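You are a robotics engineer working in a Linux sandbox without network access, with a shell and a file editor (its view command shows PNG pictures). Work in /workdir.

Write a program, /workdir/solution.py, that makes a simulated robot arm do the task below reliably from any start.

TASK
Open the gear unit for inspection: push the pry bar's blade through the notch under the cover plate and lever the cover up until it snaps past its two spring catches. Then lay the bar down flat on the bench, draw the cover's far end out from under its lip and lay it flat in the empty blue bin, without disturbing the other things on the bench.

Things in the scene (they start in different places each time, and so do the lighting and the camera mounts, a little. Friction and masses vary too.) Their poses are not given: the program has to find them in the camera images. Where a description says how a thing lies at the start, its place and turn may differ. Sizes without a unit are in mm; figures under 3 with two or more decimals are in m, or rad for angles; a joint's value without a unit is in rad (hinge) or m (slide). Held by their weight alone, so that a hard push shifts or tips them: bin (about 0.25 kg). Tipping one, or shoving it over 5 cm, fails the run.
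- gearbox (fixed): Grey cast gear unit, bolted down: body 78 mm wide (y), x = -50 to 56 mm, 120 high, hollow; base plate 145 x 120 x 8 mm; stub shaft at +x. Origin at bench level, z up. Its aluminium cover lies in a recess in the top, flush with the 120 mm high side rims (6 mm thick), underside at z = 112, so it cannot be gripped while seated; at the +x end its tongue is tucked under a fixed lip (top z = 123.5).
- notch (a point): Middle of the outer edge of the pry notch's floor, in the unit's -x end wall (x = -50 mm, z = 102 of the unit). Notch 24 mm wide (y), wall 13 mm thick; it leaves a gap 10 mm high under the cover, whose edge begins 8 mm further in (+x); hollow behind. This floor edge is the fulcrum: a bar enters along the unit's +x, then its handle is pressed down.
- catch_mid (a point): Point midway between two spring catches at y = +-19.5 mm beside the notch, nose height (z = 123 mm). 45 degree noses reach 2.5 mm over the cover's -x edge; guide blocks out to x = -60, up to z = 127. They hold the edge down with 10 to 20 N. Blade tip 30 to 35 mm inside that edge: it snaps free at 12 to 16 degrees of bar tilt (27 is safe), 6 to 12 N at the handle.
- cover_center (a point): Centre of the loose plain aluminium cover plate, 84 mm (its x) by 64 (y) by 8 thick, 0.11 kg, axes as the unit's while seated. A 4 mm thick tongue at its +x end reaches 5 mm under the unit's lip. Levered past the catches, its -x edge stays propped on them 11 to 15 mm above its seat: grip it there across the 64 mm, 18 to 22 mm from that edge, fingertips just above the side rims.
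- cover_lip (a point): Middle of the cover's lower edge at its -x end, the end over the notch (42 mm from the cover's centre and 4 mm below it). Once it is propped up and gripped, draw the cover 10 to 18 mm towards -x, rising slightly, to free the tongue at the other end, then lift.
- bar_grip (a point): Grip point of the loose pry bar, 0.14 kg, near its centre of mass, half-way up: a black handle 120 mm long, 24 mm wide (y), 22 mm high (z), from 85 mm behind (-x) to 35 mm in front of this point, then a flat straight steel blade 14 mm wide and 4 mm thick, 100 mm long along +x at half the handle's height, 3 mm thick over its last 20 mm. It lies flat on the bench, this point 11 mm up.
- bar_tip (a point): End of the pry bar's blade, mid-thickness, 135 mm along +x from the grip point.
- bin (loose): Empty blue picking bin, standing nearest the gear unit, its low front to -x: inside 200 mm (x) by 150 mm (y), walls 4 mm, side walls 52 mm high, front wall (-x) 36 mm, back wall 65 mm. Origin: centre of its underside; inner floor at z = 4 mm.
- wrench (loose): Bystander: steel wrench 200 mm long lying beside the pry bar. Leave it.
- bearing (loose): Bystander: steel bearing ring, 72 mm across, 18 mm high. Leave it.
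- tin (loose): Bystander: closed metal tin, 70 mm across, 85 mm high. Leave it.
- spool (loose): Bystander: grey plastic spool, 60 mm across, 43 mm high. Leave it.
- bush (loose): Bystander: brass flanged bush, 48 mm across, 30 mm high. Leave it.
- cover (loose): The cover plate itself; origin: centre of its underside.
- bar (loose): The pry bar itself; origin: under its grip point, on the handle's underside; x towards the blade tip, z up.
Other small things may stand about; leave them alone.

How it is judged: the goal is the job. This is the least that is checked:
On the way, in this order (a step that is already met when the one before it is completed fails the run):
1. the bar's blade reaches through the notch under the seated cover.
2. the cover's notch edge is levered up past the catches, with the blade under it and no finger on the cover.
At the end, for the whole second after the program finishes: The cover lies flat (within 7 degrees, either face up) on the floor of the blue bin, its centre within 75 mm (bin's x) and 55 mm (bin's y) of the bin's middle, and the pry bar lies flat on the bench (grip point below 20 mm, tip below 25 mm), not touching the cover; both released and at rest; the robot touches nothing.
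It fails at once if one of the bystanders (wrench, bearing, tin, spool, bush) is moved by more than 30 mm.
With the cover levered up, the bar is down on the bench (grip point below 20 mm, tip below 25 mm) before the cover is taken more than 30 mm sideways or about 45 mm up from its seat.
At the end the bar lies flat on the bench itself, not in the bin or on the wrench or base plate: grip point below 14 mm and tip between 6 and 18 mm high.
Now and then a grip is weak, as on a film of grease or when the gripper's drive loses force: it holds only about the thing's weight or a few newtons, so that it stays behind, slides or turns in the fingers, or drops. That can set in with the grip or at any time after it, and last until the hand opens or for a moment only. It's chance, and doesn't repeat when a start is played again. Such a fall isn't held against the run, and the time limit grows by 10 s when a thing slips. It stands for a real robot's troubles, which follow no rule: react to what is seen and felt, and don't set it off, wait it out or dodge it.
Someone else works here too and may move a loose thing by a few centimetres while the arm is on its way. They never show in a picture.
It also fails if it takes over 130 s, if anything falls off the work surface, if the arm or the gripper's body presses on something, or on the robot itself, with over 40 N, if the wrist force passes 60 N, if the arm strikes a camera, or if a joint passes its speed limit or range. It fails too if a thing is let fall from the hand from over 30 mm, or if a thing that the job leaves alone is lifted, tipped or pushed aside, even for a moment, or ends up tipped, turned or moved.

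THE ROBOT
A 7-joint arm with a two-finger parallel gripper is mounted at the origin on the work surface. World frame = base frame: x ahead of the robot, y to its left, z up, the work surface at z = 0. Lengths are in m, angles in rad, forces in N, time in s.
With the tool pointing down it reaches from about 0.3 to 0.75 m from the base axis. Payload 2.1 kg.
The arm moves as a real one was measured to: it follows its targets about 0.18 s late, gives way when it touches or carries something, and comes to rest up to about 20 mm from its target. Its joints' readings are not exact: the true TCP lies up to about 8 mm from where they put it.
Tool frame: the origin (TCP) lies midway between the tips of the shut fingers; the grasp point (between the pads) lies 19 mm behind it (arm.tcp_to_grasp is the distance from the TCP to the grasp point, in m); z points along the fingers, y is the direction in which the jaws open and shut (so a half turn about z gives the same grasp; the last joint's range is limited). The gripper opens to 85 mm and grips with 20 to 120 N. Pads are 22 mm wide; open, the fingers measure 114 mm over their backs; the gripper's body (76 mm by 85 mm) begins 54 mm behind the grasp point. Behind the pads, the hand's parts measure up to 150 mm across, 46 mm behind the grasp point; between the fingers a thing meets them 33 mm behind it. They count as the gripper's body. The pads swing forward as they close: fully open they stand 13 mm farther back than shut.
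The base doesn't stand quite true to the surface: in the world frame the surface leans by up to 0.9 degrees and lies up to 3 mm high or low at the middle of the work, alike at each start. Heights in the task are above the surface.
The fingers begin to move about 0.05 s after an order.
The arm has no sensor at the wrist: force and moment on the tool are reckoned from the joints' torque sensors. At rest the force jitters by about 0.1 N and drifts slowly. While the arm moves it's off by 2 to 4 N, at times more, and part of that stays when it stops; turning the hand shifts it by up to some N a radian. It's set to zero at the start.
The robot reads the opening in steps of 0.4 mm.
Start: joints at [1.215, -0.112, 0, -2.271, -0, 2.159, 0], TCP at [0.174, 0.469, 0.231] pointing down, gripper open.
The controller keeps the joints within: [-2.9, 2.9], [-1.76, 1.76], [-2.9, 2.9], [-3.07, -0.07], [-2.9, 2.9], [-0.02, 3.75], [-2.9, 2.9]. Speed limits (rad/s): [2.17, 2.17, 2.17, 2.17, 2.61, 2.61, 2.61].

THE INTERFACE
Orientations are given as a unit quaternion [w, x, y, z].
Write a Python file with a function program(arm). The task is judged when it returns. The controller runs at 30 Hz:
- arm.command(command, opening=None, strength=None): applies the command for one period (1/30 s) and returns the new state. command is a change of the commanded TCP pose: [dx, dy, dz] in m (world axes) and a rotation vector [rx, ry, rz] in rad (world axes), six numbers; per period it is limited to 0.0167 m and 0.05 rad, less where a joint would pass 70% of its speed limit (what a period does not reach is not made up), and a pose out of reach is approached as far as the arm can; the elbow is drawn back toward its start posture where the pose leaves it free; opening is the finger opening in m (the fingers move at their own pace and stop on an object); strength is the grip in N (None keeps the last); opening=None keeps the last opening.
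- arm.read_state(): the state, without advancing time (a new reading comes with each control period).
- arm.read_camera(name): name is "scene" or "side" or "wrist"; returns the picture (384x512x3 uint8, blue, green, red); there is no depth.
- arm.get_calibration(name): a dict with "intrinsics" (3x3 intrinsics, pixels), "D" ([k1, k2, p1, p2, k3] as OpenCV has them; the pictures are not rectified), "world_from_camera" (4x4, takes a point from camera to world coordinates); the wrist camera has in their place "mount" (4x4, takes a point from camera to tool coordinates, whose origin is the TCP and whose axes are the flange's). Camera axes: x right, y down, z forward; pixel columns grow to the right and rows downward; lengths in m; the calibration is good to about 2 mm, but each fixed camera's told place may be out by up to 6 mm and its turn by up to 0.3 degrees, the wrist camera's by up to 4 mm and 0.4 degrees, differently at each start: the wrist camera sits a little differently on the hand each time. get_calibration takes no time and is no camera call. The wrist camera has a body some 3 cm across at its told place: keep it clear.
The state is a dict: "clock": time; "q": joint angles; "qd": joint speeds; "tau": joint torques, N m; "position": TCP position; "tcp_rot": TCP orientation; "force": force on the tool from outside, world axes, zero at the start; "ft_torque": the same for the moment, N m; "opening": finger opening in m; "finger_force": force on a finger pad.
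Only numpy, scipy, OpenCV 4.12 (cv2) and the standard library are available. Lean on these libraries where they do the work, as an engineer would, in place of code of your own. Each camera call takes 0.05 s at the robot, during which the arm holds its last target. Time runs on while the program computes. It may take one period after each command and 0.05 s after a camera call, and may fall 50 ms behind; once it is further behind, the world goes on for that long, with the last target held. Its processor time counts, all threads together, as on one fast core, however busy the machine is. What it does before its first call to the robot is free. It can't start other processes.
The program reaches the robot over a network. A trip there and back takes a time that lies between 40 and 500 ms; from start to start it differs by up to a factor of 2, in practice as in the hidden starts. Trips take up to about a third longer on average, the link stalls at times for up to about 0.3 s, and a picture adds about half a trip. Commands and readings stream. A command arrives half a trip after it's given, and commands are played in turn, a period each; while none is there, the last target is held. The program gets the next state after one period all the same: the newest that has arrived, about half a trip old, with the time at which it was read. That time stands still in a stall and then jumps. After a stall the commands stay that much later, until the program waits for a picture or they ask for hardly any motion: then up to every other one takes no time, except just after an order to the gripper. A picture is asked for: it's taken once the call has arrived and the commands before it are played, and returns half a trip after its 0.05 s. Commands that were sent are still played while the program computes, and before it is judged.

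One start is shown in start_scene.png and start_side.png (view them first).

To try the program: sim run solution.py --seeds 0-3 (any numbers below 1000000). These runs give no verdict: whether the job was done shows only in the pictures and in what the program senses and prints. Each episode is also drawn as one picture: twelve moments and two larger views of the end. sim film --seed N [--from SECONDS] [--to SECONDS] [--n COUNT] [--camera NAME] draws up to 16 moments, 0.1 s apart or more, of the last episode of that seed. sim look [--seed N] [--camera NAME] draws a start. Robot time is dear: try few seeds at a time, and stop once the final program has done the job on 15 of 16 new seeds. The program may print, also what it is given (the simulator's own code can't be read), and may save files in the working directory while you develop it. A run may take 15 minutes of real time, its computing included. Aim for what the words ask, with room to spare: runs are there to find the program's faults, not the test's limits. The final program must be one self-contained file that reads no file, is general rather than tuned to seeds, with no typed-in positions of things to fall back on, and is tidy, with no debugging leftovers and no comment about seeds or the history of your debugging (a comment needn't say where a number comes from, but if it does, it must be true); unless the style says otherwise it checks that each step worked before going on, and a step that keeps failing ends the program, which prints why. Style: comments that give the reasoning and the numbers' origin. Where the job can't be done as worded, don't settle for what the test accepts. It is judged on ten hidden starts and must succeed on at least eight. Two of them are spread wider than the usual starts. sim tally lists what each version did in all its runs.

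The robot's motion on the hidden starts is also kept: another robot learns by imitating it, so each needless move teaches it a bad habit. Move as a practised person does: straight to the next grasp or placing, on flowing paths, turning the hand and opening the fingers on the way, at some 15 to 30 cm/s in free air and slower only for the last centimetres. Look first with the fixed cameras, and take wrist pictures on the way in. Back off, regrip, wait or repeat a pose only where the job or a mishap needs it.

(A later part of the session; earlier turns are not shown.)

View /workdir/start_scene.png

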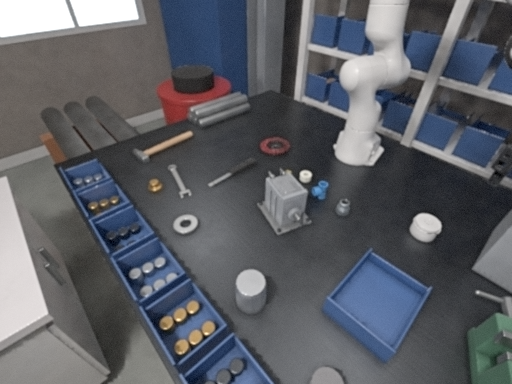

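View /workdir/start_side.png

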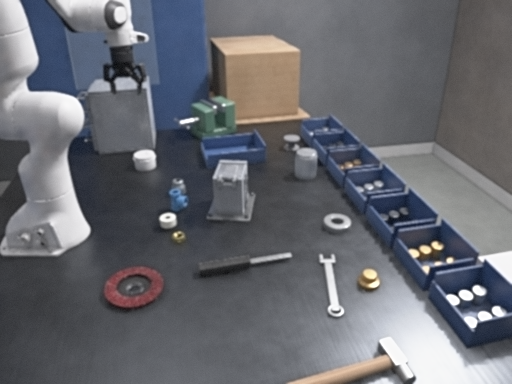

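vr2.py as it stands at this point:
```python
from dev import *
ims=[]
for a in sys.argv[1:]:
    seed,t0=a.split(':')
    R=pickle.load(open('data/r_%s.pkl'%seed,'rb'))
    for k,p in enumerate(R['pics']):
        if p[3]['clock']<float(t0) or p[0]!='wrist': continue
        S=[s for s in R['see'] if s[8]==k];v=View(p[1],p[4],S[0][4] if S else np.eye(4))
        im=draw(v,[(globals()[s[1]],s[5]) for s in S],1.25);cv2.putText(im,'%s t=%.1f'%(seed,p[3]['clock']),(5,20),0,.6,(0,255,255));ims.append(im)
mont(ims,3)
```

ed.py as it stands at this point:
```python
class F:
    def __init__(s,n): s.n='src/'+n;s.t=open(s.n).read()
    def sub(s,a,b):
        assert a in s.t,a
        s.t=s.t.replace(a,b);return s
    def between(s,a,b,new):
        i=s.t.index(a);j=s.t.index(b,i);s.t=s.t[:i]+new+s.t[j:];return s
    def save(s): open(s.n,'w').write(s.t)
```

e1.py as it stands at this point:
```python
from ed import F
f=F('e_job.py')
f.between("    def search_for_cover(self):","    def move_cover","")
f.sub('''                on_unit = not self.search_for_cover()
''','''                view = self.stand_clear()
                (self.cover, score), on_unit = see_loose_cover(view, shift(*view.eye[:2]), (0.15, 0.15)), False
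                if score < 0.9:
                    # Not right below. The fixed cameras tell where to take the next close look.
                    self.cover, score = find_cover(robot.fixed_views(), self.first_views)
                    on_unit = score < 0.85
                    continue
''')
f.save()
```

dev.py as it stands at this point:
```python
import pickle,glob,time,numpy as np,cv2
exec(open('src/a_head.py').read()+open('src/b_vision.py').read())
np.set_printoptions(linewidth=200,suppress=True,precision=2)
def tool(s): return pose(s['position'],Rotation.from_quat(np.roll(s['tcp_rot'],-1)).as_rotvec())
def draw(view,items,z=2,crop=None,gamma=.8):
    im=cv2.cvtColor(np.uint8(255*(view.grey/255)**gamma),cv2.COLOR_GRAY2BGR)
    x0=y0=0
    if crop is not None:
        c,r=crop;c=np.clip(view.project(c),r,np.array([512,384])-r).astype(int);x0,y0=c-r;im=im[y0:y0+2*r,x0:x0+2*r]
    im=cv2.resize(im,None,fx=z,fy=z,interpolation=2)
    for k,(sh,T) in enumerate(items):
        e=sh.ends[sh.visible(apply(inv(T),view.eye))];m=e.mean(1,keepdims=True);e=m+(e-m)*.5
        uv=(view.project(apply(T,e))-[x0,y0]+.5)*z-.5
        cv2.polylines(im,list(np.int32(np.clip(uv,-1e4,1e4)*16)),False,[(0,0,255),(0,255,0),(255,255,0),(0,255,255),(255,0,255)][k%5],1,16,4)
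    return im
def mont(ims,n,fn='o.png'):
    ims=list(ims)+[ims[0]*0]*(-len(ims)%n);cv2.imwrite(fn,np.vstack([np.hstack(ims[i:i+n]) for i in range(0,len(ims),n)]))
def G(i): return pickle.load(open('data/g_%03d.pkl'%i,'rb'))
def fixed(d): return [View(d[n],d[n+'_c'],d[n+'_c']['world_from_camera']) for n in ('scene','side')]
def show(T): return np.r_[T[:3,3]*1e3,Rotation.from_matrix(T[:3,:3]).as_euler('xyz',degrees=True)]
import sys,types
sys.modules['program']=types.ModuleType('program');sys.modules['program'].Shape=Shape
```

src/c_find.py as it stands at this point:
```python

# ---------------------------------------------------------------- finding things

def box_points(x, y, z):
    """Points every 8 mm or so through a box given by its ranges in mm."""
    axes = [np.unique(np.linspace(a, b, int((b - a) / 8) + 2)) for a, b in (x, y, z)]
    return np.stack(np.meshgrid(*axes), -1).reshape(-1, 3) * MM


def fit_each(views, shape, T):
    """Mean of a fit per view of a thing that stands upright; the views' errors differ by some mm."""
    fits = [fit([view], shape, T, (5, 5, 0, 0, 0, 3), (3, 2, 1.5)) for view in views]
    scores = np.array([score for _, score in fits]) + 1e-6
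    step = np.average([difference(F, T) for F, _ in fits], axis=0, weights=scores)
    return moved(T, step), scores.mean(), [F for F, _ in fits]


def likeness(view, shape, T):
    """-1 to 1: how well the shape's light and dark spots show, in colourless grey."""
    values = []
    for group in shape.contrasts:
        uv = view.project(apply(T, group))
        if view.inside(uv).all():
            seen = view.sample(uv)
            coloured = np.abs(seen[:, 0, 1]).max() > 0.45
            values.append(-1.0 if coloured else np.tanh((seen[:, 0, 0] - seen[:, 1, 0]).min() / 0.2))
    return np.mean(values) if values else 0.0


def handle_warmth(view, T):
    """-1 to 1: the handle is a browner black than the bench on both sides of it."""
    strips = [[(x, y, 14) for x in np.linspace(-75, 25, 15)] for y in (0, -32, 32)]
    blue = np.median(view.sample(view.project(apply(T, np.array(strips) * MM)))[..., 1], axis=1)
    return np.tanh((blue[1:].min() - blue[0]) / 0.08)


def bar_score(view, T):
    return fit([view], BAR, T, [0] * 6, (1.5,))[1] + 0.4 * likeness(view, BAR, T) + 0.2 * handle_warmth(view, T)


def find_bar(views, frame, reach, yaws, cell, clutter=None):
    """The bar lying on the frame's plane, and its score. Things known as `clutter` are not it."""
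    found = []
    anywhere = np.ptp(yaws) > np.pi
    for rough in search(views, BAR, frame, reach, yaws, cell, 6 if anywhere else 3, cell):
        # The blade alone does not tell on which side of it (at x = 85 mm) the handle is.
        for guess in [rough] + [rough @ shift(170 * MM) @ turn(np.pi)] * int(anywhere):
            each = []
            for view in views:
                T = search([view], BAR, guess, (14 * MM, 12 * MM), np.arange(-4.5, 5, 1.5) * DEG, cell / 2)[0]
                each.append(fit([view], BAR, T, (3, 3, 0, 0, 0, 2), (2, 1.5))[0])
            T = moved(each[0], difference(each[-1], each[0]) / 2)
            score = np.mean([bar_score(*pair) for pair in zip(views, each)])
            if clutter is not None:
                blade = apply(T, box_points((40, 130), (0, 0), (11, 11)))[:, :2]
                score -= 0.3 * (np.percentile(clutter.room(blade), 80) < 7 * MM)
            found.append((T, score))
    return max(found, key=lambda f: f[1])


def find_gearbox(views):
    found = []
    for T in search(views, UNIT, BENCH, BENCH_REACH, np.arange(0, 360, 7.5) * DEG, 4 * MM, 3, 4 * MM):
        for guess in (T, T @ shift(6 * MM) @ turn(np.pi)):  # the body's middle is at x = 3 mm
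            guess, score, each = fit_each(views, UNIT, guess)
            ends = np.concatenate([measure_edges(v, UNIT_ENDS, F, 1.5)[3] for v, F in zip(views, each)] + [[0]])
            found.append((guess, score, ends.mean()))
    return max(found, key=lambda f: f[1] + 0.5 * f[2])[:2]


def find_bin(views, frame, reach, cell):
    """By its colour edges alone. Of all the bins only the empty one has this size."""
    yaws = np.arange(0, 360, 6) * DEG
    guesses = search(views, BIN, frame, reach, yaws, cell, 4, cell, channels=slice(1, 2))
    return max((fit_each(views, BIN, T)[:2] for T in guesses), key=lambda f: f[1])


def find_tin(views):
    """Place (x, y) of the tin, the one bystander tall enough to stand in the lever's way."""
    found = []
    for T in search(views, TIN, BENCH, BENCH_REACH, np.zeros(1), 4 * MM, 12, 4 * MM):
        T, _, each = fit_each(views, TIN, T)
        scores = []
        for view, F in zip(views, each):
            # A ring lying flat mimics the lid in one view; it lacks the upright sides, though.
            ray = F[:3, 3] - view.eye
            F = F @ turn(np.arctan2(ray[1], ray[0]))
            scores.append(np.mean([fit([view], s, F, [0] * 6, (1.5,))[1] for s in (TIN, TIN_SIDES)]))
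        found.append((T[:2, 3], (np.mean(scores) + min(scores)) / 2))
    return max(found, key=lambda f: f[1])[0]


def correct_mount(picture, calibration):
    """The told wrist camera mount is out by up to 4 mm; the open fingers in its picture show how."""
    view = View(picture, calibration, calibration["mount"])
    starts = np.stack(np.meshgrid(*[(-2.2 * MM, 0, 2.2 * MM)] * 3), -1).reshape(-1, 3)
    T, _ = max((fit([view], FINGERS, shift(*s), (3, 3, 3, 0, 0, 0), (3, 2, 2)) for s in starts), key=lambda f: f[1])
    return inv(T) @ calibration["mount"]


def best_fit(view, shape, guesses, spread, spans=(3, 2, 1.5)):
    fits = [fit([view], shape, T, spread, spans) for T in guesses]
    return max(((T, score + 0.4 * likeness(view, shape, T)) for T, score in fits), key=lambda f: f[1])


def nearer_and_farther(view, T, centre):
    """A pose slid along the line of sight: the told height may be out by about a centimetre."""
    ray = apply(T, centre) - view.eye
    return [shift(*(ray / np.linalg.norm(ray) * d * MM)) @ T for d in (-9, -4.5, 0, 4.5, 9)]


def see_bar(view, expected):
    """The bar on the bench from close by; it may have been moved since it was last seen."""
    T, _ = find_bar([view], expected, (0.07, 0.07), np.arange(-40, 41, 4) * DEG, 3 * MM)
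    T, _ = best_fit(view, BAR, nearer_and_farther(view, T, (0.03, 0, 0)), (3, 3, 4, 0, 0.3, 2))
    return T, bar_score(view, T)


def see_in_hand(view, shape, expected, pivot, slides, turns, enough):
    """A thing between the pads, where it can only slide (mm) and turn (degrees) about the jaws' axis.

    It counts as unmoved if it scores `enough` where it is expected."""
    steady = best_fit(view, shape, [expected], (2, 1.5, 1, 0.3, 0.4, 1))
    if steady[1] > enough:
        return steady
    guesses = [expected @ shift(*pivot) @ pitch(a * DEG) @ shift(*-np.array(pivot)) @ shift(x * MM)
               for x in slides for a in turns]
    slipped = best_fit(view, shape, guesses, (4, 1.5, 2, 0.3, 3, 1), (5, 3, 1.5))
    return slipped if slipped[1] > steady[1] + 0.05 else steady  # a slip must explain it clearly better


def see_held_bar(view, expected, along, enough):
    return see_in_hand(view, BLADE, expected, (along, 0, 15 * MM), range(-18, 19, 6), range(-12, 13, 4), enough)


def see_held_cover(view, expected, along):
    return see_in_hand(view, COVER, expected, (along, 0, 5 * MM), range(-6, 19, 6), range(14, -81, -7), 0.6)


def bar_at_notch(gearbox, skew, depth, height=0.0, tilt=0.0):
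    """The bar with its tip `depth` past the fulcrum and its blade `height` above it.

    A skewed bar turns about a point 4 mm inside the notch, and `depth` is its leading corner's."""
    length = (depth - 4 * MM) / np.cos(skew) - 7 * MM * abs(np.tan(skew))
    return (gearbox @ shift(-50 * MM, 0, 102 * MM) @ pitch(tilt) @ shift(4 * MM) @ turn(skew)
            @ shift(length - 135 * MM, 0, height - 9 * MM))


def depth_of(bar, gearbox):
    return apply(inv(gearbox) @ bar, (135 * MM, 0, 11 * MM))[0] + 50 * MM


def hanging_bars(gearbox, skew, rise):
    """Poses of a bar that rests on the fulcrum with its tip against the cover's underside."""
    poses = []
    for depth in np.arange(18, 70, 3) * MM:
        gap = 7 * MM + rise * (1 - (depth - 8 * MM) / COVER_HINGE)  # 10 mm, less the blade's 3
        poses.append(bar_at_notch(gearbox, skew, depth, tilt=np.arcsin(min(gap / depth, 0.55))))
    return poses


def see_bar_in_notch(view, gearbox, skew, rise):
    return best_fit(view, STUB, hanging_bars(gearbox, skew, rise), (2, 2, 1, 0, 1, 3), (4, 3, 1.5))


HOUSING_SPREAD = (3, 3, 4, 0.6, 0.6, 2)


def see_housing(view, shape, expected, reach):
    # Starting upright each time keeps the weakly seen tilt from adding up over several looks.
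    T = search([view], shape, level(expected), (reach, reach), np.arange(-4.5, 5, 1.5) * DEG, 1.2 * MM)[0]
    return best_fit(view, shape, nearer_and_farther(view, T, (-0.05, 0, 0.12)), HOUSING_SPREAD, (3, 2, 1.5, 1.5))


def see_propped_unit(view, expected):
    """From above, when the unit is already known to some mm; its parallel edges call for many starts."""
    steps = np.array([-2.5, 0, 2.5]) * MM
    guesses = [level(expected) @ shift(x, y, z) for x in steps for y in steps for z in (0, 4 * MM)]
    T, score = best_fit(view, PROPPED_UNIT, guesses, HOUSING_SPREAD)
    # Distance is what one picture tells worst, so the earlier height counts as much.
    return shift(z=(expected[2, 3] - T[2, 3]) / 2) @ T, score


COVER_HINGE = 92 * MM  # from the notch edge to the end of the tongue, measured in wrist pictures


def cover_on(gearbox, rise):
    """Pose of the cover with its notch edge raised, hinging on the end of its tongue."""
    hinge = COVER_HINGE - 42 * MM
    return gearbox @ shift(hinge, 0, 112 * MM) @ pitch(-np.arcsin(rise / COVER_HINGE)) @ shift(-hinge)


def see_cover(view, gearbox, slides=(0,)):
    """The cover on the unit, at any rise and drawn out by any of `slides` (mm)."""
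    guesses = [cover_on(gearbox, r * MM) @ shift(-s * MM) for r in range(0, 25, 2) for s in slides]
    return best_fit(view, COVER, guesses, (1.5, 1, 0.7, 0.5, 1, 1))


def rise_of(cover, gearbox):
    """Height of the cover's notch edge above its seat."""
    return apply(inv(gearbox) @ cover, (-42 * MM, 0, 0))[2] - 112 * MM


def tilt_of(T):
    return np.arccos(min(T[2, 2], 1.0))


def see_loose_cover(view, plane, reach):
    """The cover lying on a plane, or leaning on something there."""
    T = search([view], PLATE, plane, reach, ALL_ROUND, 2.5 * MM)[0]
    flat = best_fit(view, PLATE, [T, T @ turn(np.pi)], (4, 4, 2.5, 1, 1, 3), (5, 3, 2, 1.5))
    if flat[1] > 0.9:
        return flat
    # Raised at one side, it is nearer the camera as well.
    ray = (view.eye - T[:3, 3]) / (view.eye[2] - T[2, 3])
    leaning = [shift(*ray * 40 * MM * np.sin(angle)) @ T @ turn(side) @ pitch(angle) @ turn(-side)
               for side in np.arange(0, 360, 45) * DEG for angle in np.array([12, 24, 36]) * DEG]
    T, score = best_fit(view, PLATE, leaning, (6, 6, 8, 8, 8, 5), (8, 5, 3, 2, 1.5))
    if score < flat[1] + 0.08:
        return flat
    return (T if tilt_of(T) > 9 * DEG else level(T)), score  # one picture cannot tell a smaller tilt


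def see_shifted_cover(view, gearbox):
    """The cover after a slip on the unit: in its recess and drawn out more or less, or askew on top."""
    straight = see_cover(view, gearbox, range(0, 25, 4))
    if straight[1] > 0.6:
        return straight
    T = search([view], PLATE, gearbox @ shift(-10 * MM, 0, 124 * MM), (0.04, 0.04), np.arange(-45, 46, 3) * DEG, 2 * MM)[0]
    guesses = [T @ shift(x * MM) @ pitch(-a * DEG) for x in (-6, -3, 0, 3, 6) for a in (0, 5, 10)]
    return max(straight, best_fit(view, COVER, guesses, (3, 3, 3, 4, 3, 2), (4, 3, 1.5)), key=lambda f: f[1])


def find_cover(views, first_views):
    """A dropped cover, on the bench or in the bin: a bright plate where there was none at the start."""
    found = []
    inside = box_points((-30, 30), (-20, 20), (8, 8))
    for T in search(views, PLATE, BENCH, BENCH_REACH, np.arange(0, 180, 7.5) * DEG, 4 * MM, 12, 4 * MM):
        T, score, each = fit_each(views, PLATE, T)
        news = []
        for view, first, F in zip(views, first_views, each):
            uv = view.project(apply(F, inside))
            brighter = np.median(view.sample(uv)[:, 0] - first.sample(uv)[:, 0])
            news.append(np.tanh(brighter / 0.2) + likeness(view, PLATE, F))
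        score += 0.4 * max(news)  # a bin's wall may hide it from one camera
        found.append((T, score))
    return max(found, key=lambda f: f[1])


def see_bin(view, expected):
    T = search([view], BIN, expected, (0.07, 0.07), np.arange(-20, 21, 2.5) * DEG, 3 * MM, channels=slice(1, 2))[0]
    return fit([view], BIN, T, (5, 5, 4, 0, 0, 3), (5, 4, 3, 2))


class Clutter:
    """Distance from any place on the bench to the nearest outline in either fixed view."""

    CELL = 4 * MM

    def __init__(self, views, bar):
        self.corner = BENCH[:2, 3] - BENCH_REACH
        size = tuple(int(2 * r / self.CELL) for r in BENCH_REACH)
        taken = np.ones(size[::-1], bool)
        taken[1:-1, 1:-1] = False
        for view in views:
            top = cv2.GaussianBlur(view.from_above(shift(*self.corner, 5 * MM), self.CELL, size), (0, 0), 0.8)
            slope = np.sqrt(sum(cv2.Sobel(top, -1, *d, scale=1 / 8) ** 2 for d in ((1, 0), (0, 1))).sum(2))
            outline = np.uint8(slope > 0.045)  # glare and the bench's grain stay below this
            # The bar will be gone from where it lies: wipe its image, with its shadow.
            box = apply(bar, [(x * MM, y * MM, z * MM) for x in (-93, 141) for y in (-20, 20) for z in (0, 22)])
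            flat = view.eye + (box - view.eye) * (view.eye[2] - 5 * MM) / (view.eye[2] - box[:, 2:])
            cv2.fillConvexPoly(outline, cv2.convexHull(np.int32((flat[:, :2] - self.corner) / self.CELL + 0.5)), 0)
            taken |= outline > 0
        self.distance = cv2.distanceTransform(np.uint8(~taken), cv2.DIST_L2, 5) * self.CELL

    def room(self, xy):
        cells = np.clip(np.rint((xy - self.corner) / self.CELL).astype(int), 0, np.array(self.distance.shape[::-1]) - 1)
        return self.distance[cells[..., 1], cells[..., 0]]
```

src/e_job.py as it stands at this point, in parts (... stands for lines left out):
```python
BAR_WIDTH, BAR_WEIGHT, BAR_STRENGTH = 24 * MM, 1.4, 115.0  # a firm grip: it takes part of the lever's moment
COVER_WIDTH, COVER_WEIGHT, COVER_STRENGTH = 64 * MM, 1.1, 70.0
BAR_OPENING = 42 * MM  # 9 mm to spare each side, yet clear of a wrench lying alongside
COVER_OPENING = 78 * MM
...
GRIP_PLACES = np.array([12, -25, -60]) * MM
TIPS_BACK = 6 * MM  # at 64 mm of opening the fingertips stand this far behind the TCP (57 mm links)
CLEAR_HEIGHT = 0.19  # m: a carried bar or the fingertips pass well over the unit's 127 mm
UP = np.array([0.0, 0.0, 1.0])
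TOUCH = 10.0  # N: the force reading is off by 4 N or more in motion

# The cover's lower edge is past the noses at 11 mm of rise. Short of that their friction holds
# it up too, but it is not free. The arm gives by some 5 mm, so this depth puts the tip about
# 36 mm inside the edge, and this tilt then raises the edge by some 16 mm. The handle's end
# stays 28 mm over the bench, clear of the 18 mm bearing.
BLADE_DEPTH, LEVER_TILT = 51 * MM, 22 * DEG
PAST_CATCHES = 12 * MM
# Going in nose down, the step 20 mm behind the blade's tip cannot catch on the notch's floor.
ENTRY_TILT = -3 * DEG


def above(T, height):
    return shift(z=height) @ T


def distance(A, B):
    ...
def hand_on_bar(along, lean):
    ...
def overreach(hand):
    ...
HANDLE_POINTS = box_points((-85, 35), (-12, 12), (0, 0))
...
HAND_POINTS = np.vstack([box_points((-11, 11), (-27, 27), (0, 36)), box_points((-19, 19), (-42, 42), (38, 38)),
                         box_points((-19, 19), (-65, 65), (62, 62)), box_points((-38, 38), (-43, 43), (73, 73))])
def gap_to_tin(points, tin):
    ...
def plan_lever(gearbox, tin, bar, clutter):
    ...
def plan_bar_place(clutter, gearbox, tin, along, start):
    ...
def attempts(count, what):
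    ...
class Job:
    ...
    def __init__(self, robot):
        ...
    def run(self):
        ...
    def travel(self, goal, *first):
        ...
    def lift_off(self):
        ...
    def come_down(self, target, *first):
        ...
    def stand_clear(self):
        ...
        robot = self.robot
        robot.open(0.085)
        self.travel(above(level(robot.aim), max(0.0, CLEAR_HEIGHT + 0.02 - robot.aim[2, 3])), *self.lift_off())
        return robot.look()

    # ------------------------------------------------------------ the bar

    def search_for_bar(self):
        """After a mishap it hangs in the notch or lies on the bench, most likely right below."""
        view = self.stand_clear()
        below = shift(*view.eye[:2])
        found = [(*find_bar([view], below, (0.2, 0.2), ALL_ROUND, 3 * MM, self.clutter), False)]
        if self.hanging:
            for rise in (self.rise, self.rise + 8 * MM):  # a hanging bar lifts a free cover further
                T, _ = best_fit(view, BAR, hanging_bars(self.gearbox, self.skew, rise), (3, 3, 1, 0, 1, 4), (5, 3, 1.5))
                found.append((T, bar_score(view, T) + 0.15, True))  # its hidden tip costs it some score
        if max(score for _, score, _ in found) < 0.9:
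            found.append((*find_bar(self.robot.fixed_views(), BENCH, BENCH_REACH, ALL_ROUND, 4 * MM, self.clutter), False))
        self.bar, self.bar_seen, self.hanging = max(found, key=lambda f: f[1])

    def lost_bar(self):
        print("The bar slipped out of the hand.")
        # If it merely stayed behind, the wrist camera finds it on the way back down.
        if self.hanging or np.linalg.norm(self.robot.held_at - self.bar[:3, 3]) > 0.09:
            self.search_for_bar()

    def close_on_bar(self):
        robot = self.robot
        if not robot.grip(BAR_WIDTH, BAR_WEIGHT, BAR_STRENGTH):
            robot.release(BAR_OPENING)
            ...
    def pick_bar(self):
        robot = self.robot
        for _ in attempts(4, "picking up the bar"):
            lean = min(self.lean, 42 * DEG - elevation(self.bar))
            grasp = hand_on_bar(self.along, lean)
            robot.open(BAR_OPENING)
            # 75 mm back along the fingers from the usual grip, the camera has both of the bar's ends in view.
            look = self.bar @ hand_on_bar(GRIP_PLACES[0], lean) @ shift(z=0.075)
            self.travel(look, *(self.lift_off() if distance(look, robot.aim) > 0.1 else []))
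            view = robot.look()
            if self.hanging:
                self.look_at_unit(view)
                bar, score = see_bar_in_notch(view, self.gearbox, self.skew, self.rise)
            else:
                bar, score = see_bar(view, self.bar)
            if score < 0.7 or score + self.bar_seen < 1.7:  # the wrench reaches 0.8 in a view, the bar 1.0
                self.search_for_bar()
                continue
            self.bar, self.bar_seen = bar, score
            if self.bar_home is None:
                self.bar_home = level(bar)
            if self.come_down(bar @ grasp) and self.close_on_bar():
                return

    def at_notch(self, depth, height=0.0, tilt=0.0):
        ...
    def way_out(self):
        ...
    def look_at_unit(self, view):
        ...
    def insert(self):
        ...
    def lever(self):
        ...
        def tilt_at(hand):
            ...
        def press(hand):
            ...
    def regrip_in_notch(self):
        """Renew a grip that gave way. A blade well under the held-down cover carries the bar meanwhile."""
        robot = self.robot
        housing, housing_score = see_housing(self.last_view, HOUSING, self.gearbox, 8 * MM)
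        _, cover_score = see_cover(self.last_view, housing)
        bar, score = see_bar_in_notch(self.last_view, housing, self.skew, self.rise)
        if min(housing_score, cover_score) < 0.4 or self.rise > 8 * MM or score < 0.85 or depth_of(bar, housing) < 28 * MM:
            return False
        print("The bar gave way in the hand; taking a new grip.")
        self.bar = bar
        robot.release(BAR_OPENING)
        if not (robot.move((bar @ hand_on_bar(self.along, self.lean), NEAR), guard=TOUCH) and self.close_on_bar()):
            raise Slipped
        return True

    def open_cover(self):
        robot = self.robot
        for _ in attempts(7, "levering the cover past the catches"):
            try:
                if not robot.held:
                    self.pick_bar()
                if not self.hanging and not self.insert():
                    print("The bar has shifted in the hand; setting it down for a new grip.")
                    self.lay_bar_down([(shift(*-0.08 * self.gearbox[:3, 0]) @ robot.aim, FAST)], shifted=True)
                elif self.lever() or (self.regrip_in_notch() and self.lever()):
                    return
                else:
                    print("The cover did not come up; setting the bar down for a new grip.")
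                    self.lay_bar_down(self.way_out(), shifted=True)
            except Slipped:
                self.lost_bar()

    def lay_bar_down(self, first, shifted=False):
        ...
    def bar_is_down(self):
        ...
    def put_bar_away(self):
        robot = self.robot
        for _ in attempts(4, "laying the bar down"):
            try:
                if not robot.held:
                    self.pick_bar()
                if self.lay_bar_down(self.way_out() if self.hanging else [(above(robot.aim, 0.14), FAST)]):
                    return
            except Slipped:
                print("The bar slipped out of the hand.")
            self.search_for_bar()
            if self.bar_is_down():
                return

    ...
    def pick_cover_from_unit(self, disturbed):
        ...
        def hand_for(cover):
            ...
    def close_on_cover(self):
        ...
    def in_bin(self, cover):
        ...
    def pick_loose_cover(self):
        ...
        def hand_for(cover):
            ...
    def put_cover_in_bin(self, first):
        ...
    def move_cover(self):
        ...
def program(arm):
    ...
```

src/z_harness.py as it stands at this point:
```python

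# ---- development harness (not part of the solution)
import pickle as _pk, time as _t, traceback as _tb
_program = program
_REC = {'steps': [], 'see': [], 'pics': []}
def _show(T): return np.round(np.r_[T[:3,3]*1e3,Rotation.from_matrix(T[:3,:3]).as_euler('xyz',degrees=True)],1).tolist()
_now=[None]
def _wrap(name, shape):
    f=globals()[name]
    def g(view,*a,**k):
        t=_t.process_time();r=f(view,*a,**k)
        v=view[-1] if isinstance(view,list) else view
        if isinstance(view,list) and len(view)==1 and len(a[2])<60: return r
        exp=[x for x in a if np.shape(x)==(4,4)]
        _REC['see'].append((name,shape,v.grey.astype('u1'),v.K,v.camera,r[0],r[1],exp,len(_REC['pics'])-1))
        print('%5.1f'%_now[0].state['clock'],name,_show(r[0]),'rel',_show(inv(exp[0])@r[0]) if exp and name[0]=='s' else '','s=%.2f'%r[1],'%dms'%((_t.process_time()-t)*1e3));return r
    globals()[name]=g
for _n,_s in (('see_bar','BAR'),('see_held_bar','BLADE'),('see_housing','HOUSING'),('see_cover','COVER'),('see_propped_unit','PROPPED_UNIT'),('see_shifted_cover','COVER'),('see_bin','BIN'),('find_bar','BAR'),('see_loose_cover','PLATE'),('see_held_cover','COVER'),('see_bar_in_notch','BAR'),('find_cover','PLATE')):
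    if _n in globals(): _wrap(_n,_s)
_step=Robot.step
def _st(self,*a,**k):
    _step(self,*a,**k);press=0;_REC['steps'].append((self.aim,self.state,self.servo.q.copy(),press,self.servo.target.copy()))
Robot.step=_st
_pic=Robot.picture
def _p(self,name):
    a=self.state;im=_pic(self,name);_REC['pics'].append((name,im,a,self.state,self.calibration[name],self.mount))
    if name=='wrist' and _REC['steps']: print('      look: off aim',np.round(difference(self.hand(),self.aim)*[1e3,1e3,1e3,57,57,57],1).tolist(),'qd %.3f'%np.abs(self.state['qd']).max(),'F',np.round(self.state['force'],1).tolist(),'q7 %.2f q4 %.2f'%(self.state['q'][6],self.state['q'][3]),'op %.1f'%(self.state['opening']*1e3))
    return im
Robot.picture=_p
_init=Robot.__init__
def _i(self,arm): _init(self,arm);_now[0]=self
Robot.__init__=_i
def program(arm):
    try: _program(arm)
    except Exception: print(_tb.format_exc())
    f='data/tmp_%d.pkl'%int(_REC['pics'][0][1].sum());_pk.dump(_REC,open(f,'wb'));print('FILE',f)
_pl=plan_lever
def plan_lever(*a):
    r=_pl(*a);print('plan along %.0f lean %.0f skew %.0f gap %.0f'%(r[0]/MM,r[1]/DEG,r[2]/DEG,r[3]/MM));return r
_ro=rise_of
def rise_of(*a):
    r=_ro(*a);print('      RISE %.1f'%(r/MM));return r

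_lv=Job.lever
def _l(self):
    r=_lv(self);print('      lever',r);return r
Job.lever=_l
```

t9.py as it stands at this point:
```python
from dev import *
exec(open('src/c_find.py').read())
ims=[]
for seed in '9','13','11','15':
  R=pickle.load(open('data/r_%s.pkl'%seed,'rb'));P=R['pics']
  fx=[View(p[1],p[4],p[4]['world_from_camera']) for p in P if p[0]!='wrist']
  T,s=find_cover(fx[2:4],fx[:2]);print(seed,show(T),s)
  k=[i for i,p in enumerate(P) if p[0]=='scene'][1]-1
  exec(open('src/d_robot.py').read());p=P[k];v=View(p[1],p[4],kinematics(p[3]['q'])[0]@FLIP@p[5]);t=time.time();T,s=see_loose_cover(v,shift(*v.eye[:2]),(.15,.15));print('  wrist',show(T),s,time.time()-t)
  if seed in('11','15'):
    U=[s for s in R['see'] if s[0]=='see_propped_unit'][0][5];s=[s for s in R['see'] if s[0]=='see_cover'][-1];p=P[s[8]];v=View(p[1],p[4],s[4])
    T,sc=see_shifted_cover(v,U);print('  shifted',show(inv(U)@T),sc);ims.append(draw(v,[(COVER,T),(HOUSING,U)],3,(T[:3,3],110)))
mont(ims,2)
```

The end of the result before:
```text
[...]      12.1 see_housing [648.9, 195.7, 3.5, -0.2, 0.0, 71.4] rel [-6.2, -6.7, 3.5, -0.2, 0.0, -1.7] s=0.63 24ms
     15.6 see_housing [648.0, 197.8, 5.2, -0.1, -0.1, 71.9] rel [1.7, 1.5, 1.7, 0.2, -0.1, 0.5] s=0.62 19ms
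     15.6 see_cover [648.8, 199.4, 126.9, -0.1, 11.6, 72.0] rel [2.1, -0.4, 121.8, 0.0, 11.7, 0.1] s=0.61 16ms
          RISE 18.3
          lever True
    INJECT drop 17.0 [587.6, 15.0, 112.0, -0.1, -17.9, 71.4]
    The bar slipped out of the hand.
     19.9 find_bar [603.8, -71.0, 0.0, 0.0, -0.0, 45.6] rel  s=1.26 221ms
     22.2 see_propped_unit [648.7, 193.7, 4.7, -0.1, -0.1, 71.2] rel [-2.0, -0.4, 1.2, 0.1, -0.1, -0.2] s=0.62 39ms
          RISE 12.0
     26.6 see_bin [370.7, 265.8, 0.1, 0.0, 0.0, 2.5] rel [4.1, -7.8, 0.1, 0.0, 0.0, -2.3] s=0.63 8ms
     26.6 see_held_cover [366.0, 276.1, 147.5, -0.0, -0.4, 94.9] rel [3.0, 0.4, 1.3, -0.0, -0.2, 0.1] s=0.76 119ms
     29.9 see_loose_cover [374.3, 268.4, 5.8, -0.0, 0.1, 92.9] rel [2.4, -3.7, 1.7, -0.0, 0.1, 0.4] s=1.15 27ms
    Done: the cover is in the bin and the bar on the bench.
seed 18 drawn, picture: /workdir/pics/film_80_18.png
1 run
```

```bash
cd /workdir; python3 vr2.py 17:15 16:25 18:18; sim film --seed 17 --from 15.5 --to 36 --n 16 --camera side
```

View /workdir/o.png

View /workdir/pics/film_79_17.png

```text
picture: /workdir/pics/part_2_17.png
```

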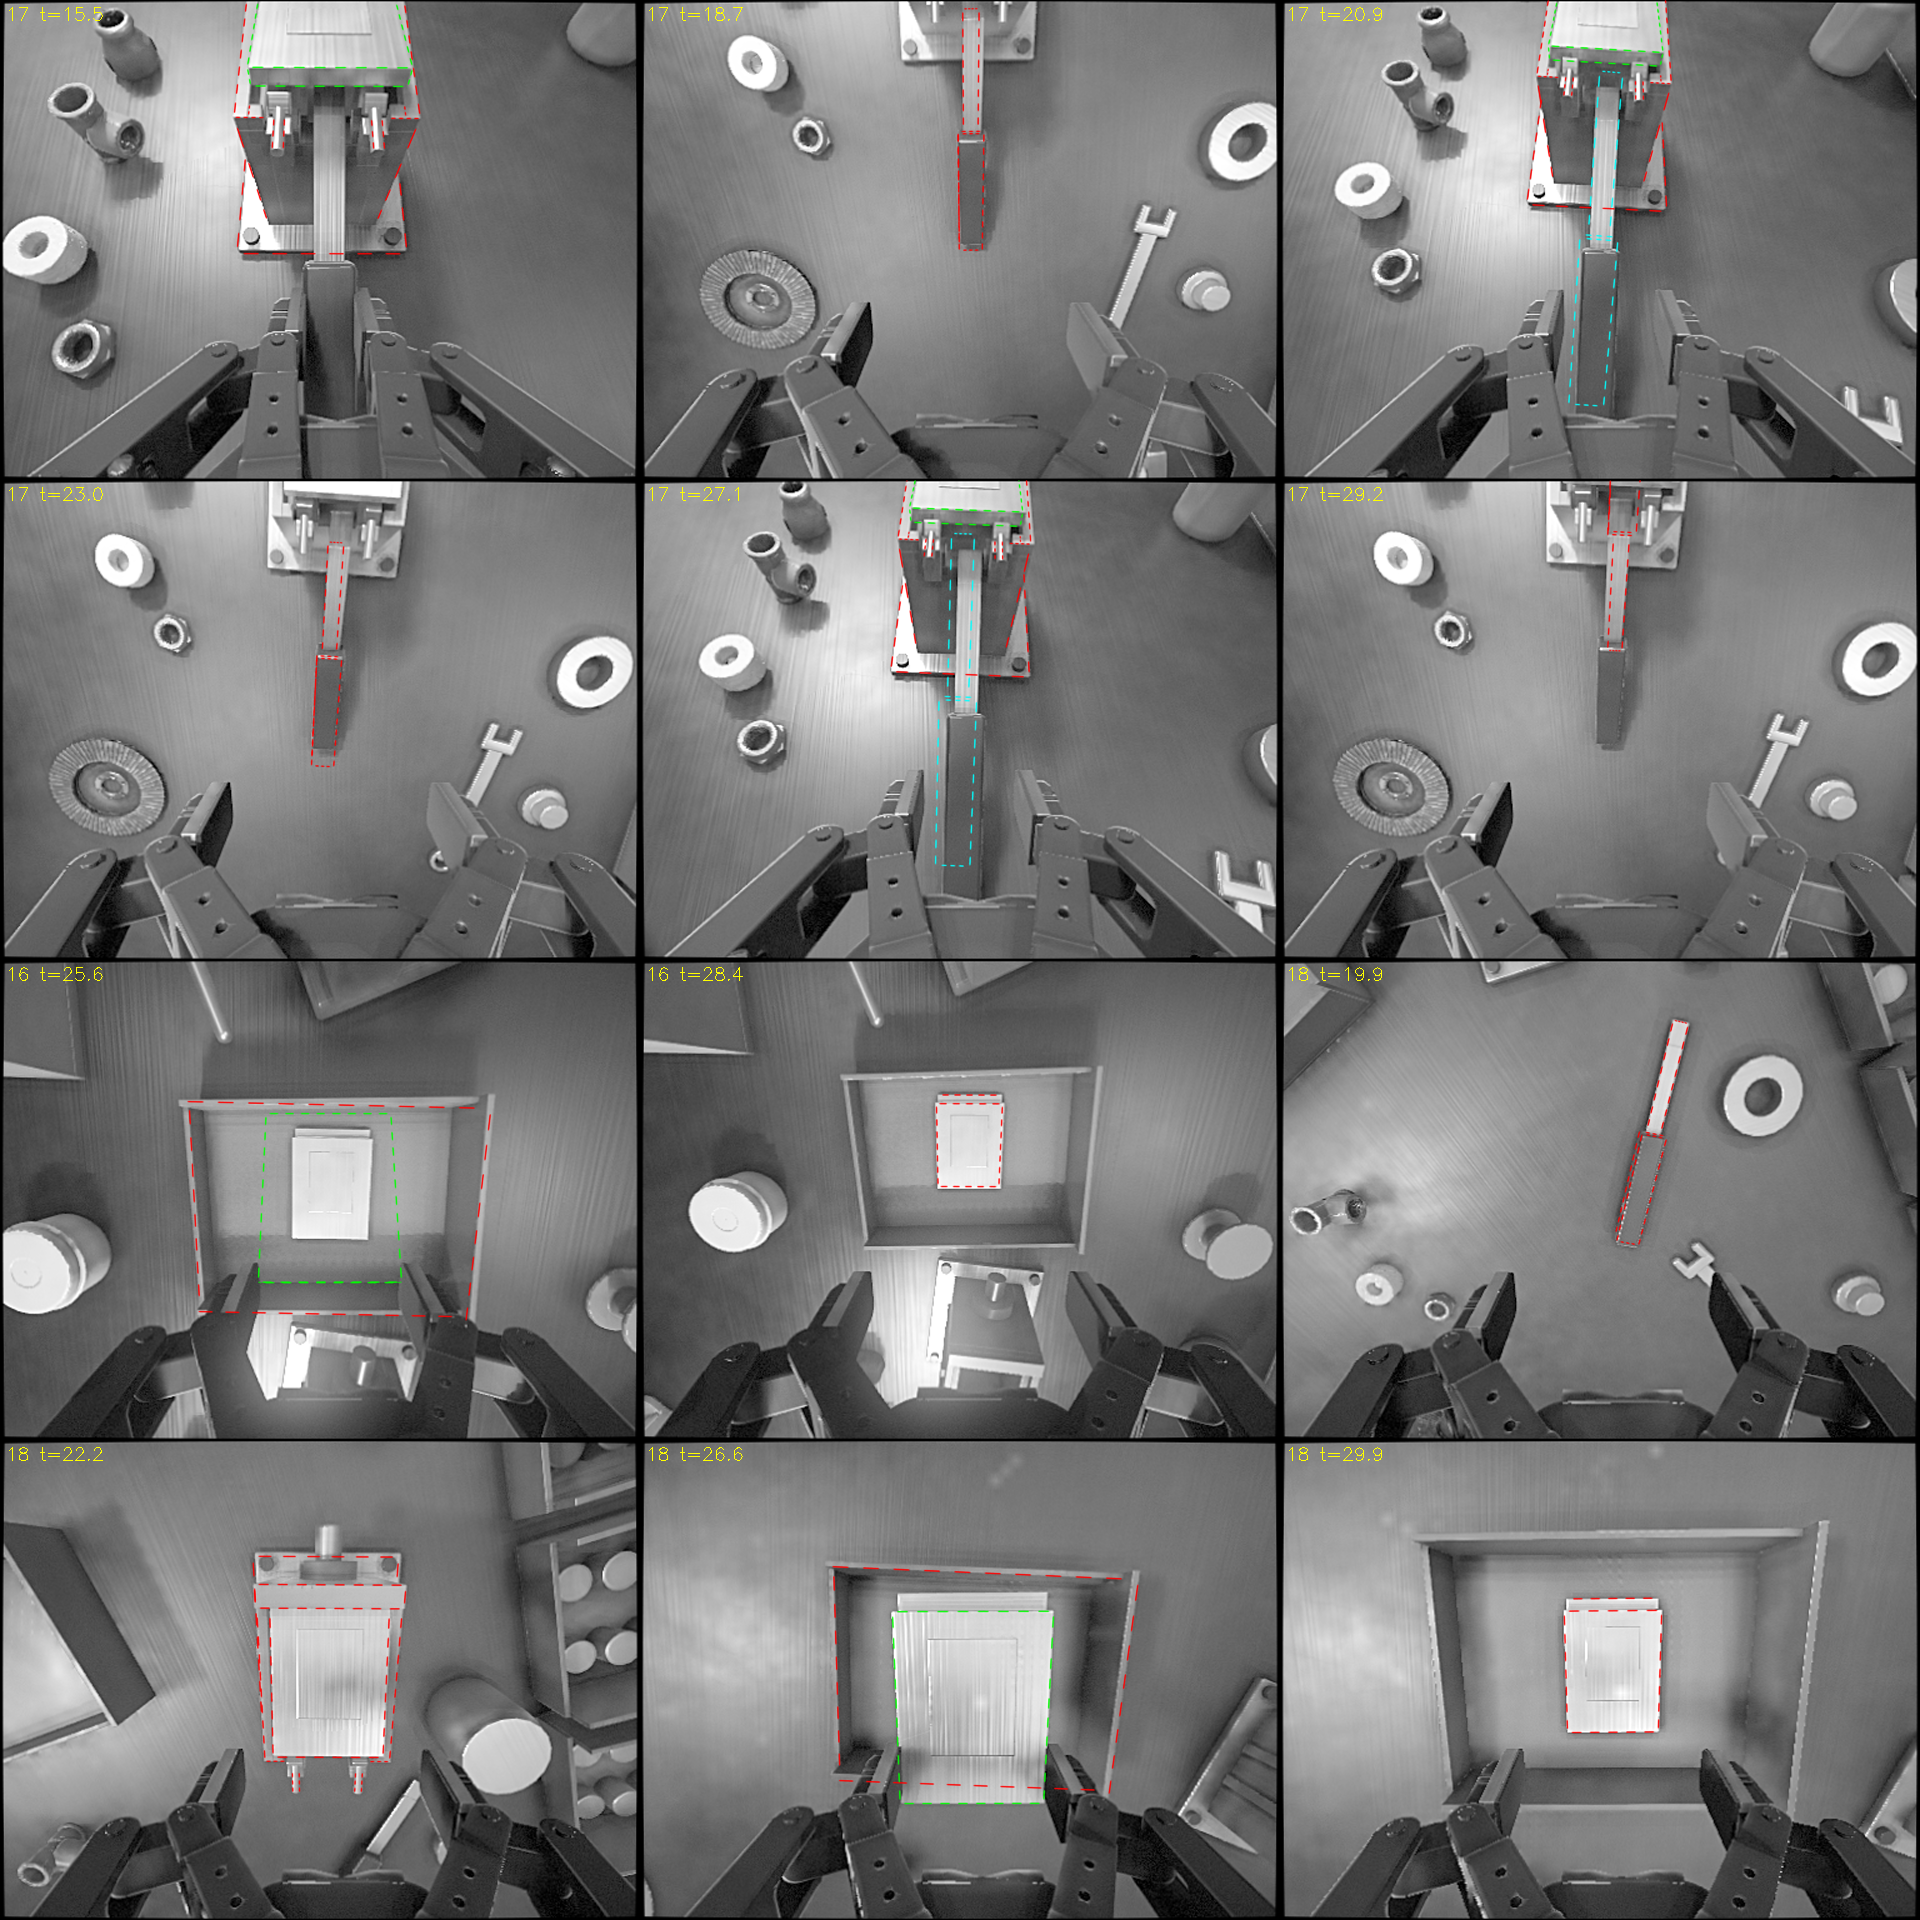

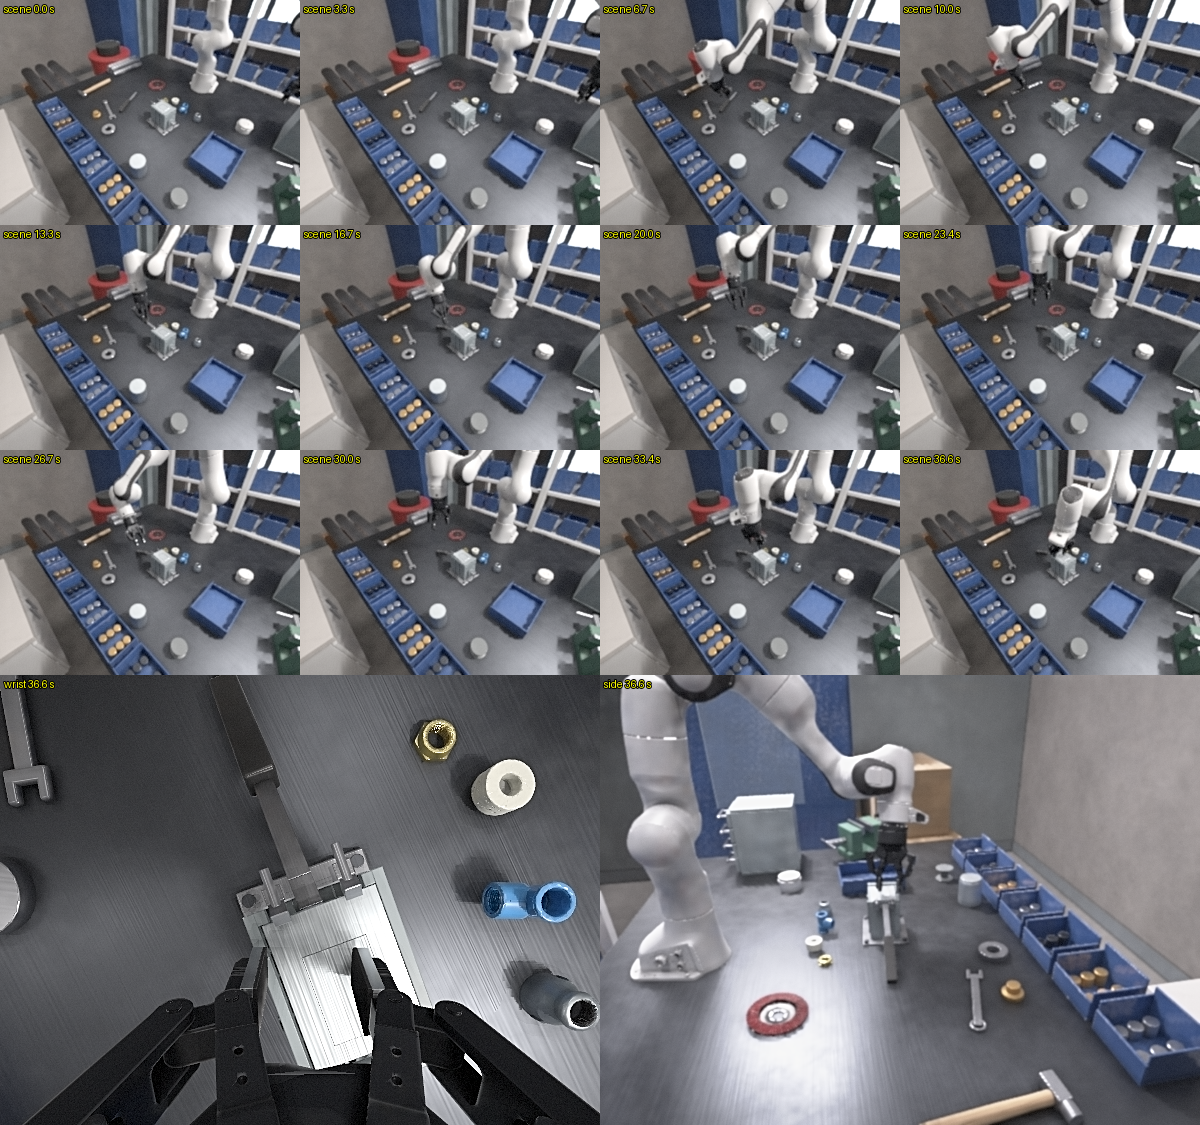

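```bash
cd /workdir; cat > e1.py <<'E'
from ed import F
f=F('c_find.py')
f.between("def hanging_bars","HOUSING_SPREAD =",'''def hanging_bars(gearbox, skew, rise):
    """Poses of a bar that rests on the fulcrum, tilted until its tip meets the cover or its end the bench."""
    poses = []
    for depth in np.arange(3, 70, 3) * MM:
        gap = 7 * MM + rise * (1 - (depth - 8 * MM) / COVER_HINGE)  # 10 mm, less the blade's 3
        to_bench = 94 * MM / (220 * MM - depth)  # the fulcrum's 102 mm, less the handle below the blade
        poses.append(bar_at_notch(gearbox, skew, depth, tilt=np.arcsin(min(gap / depth, to_bench))))
    return poses


def see_held_bar_in_notch(view, gearbox, skew, rise):
    return best_fit(view, STUB, hanging_bars(gearbox, skew, rise), (2, 2, 1, 0, 1, 3), (4, 3, 1.5))


def find_bar_in_notch(view, gearbox, rise):
    """A bar let go there may have slid and slewed, and its weight raises a cover that is free."""
    found = []
    for resting in hanging_bars(gearbox, 0.0, rise)[::2] + hanging_bars(gearbox, 0.0, 40 * MM)[7::2]:
        T = search([view], BAR, resting, (6 * MM, 50 * MM), np.arange(-22, 23, 2) * DEG, 3 * MM)[0]
        T, _ = fit([view], BAR, T, (3, 3, 1.5, 0, 1.5, 2), (3, 2, 1.5))
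        found.append((T, bar_score(view, T) + 0.1))  # its hidden tip costs it some score
    return max(found, key=lambda f: f[1])


''')
f.save()
f=F('e_job.py')
f.between("    def search_for_bar(self):","    def lost_bar",'''    def search_for_bar(self):
        """After a mishap it rests in the notch or lies on the bench, most likely right below."""
        for attempt in attempts(2, "finding the bar again"):
            if attempt > 0:
                self.travel(level(self.gearbox) @ shift(-0.22, 0, CLEAR_HEIGHT + 0.02))
            view = self.stand_clear()
            found = [(*find_bar([view], shift(*view.eye[:2]), (0.2, 0.2), ALL_ROUND, 3 * MM, self.clutter), False)]
            if found[0][1] < 1.1 and distance(self.robot.aim, self.gearbox) < 0.4:
                found.append((*find_bar_in_notch(view, self.gearbox, self.rise), True))
            self.bar, self.bar_seen, self.hanging = max(found, key=lambda f: f[1])
            if self.bar_seen > 0.9:
                return
            self.bar, self.bar_seen = find_bar(self.robot.fixed_views(), BENCH, BENCH_REACH, ALL_ROUND, 4 * MM, self.clutter)
            self.hanging = False
            if self.bar_seen > 0.72:
                return

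''')
f.sub("bar, score = see_bar_in_notch(view, self.gearbox, self.skew, self.rise)","bar, score = find_bar_in_notch(view, self.gearbox, self.rise)")
f.sub("see_bar_in_notch(self.last_view","see_held_bar_in_notch(self.last_view")
f.sub("depth_of(bar, housing) < 28 * MM","depth_of(bar, housing) < WELL_UNDER")
f.sub("PAST_CATCHES = 12 * MM\n","PAST_CATCHES = 12 * MM\nWELL_UNDER = 28 * MM  # a depth from which the blade does not slide out under the seated cover\n")
f.sub('''                    self.pick_bar()
                if not self.hanging and''','''                    self.pick_bar()
                    if self.hanging and self.rise >= PAST_CATCHES:
                        return
                    if self.hanging and depth_of(self.bar, self.gearbox) < WELL_UNDER:
                        robot.move(*self.way_out())
                        self.hanging = False
                if not self.hanging and''')
f.save()
f=F('z_harness.py');f.sub("('see_bar_in_notch','BAR')","('see_held_bar_in_notch','BAR'),('find_bar_in_notch','BAR')");f.save()
E
python3 e1.py; cat > t9.py <<'E'
from dev import *
exec(open('src/c_find.py').read()+open('src/d_robot.py').read())
ims=[]
for seed,t0 in ('17',18),('18',19):
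  R=pickle.load(open('data/r_%s.pkl'%seed,'rb'));P=R['pics'];U=[s for s in R['see'] if s[0]=='see_housing'][0][5]
  for p in [p for p in P if p[0]=='wrist' and p[3]['clock']>t0][:5 if seed=='17' else 1]:
    v=View(p[1],p[4],kinematics(p[3]['q'])[0]@FLIP@p[5]);t=time.time();T,s=find_bar_in_notch(v,U,.012);print(show(inv(U)@T),depth_of(T,U),s,time.time()-t);ims.append(draw(v,[(BAR,T)],1.25))
mont(ims,3)
E
python3 t9.py
```

View /workdir/o.png

```text
[-168.63   -5.71   35.22   -0.32  -25.49    0.74] -0.0015224646975414702 1.1968718326021381 0.3038299083709717
[-151.33   -2.34   37.1    -0.39  -28.83    0.85] 0.011610796316126312 1.2510043277910317 0.2976508140563965
[-151.05   -6.02   37.71   -0.44  -28.05    0.93] 0.01289731143878771 1.072951076919362 0.29256319999694824
[-157.59   -2.43   38.29   -0.36  -26.9     0.82] 0.007812524397285844 1.3374537795193895 0.2998991012573242
[-162.89   -5.96   35.41   -0.37  -26.81    0.82] 0.0026266448061333936 1.1278944291900104 0.2875065803527832
[-135.37   17.43   64.17   -5.86  -17.44   18.91] 0.033001663722170435 0.608187952310327 0.28073644638061523
```

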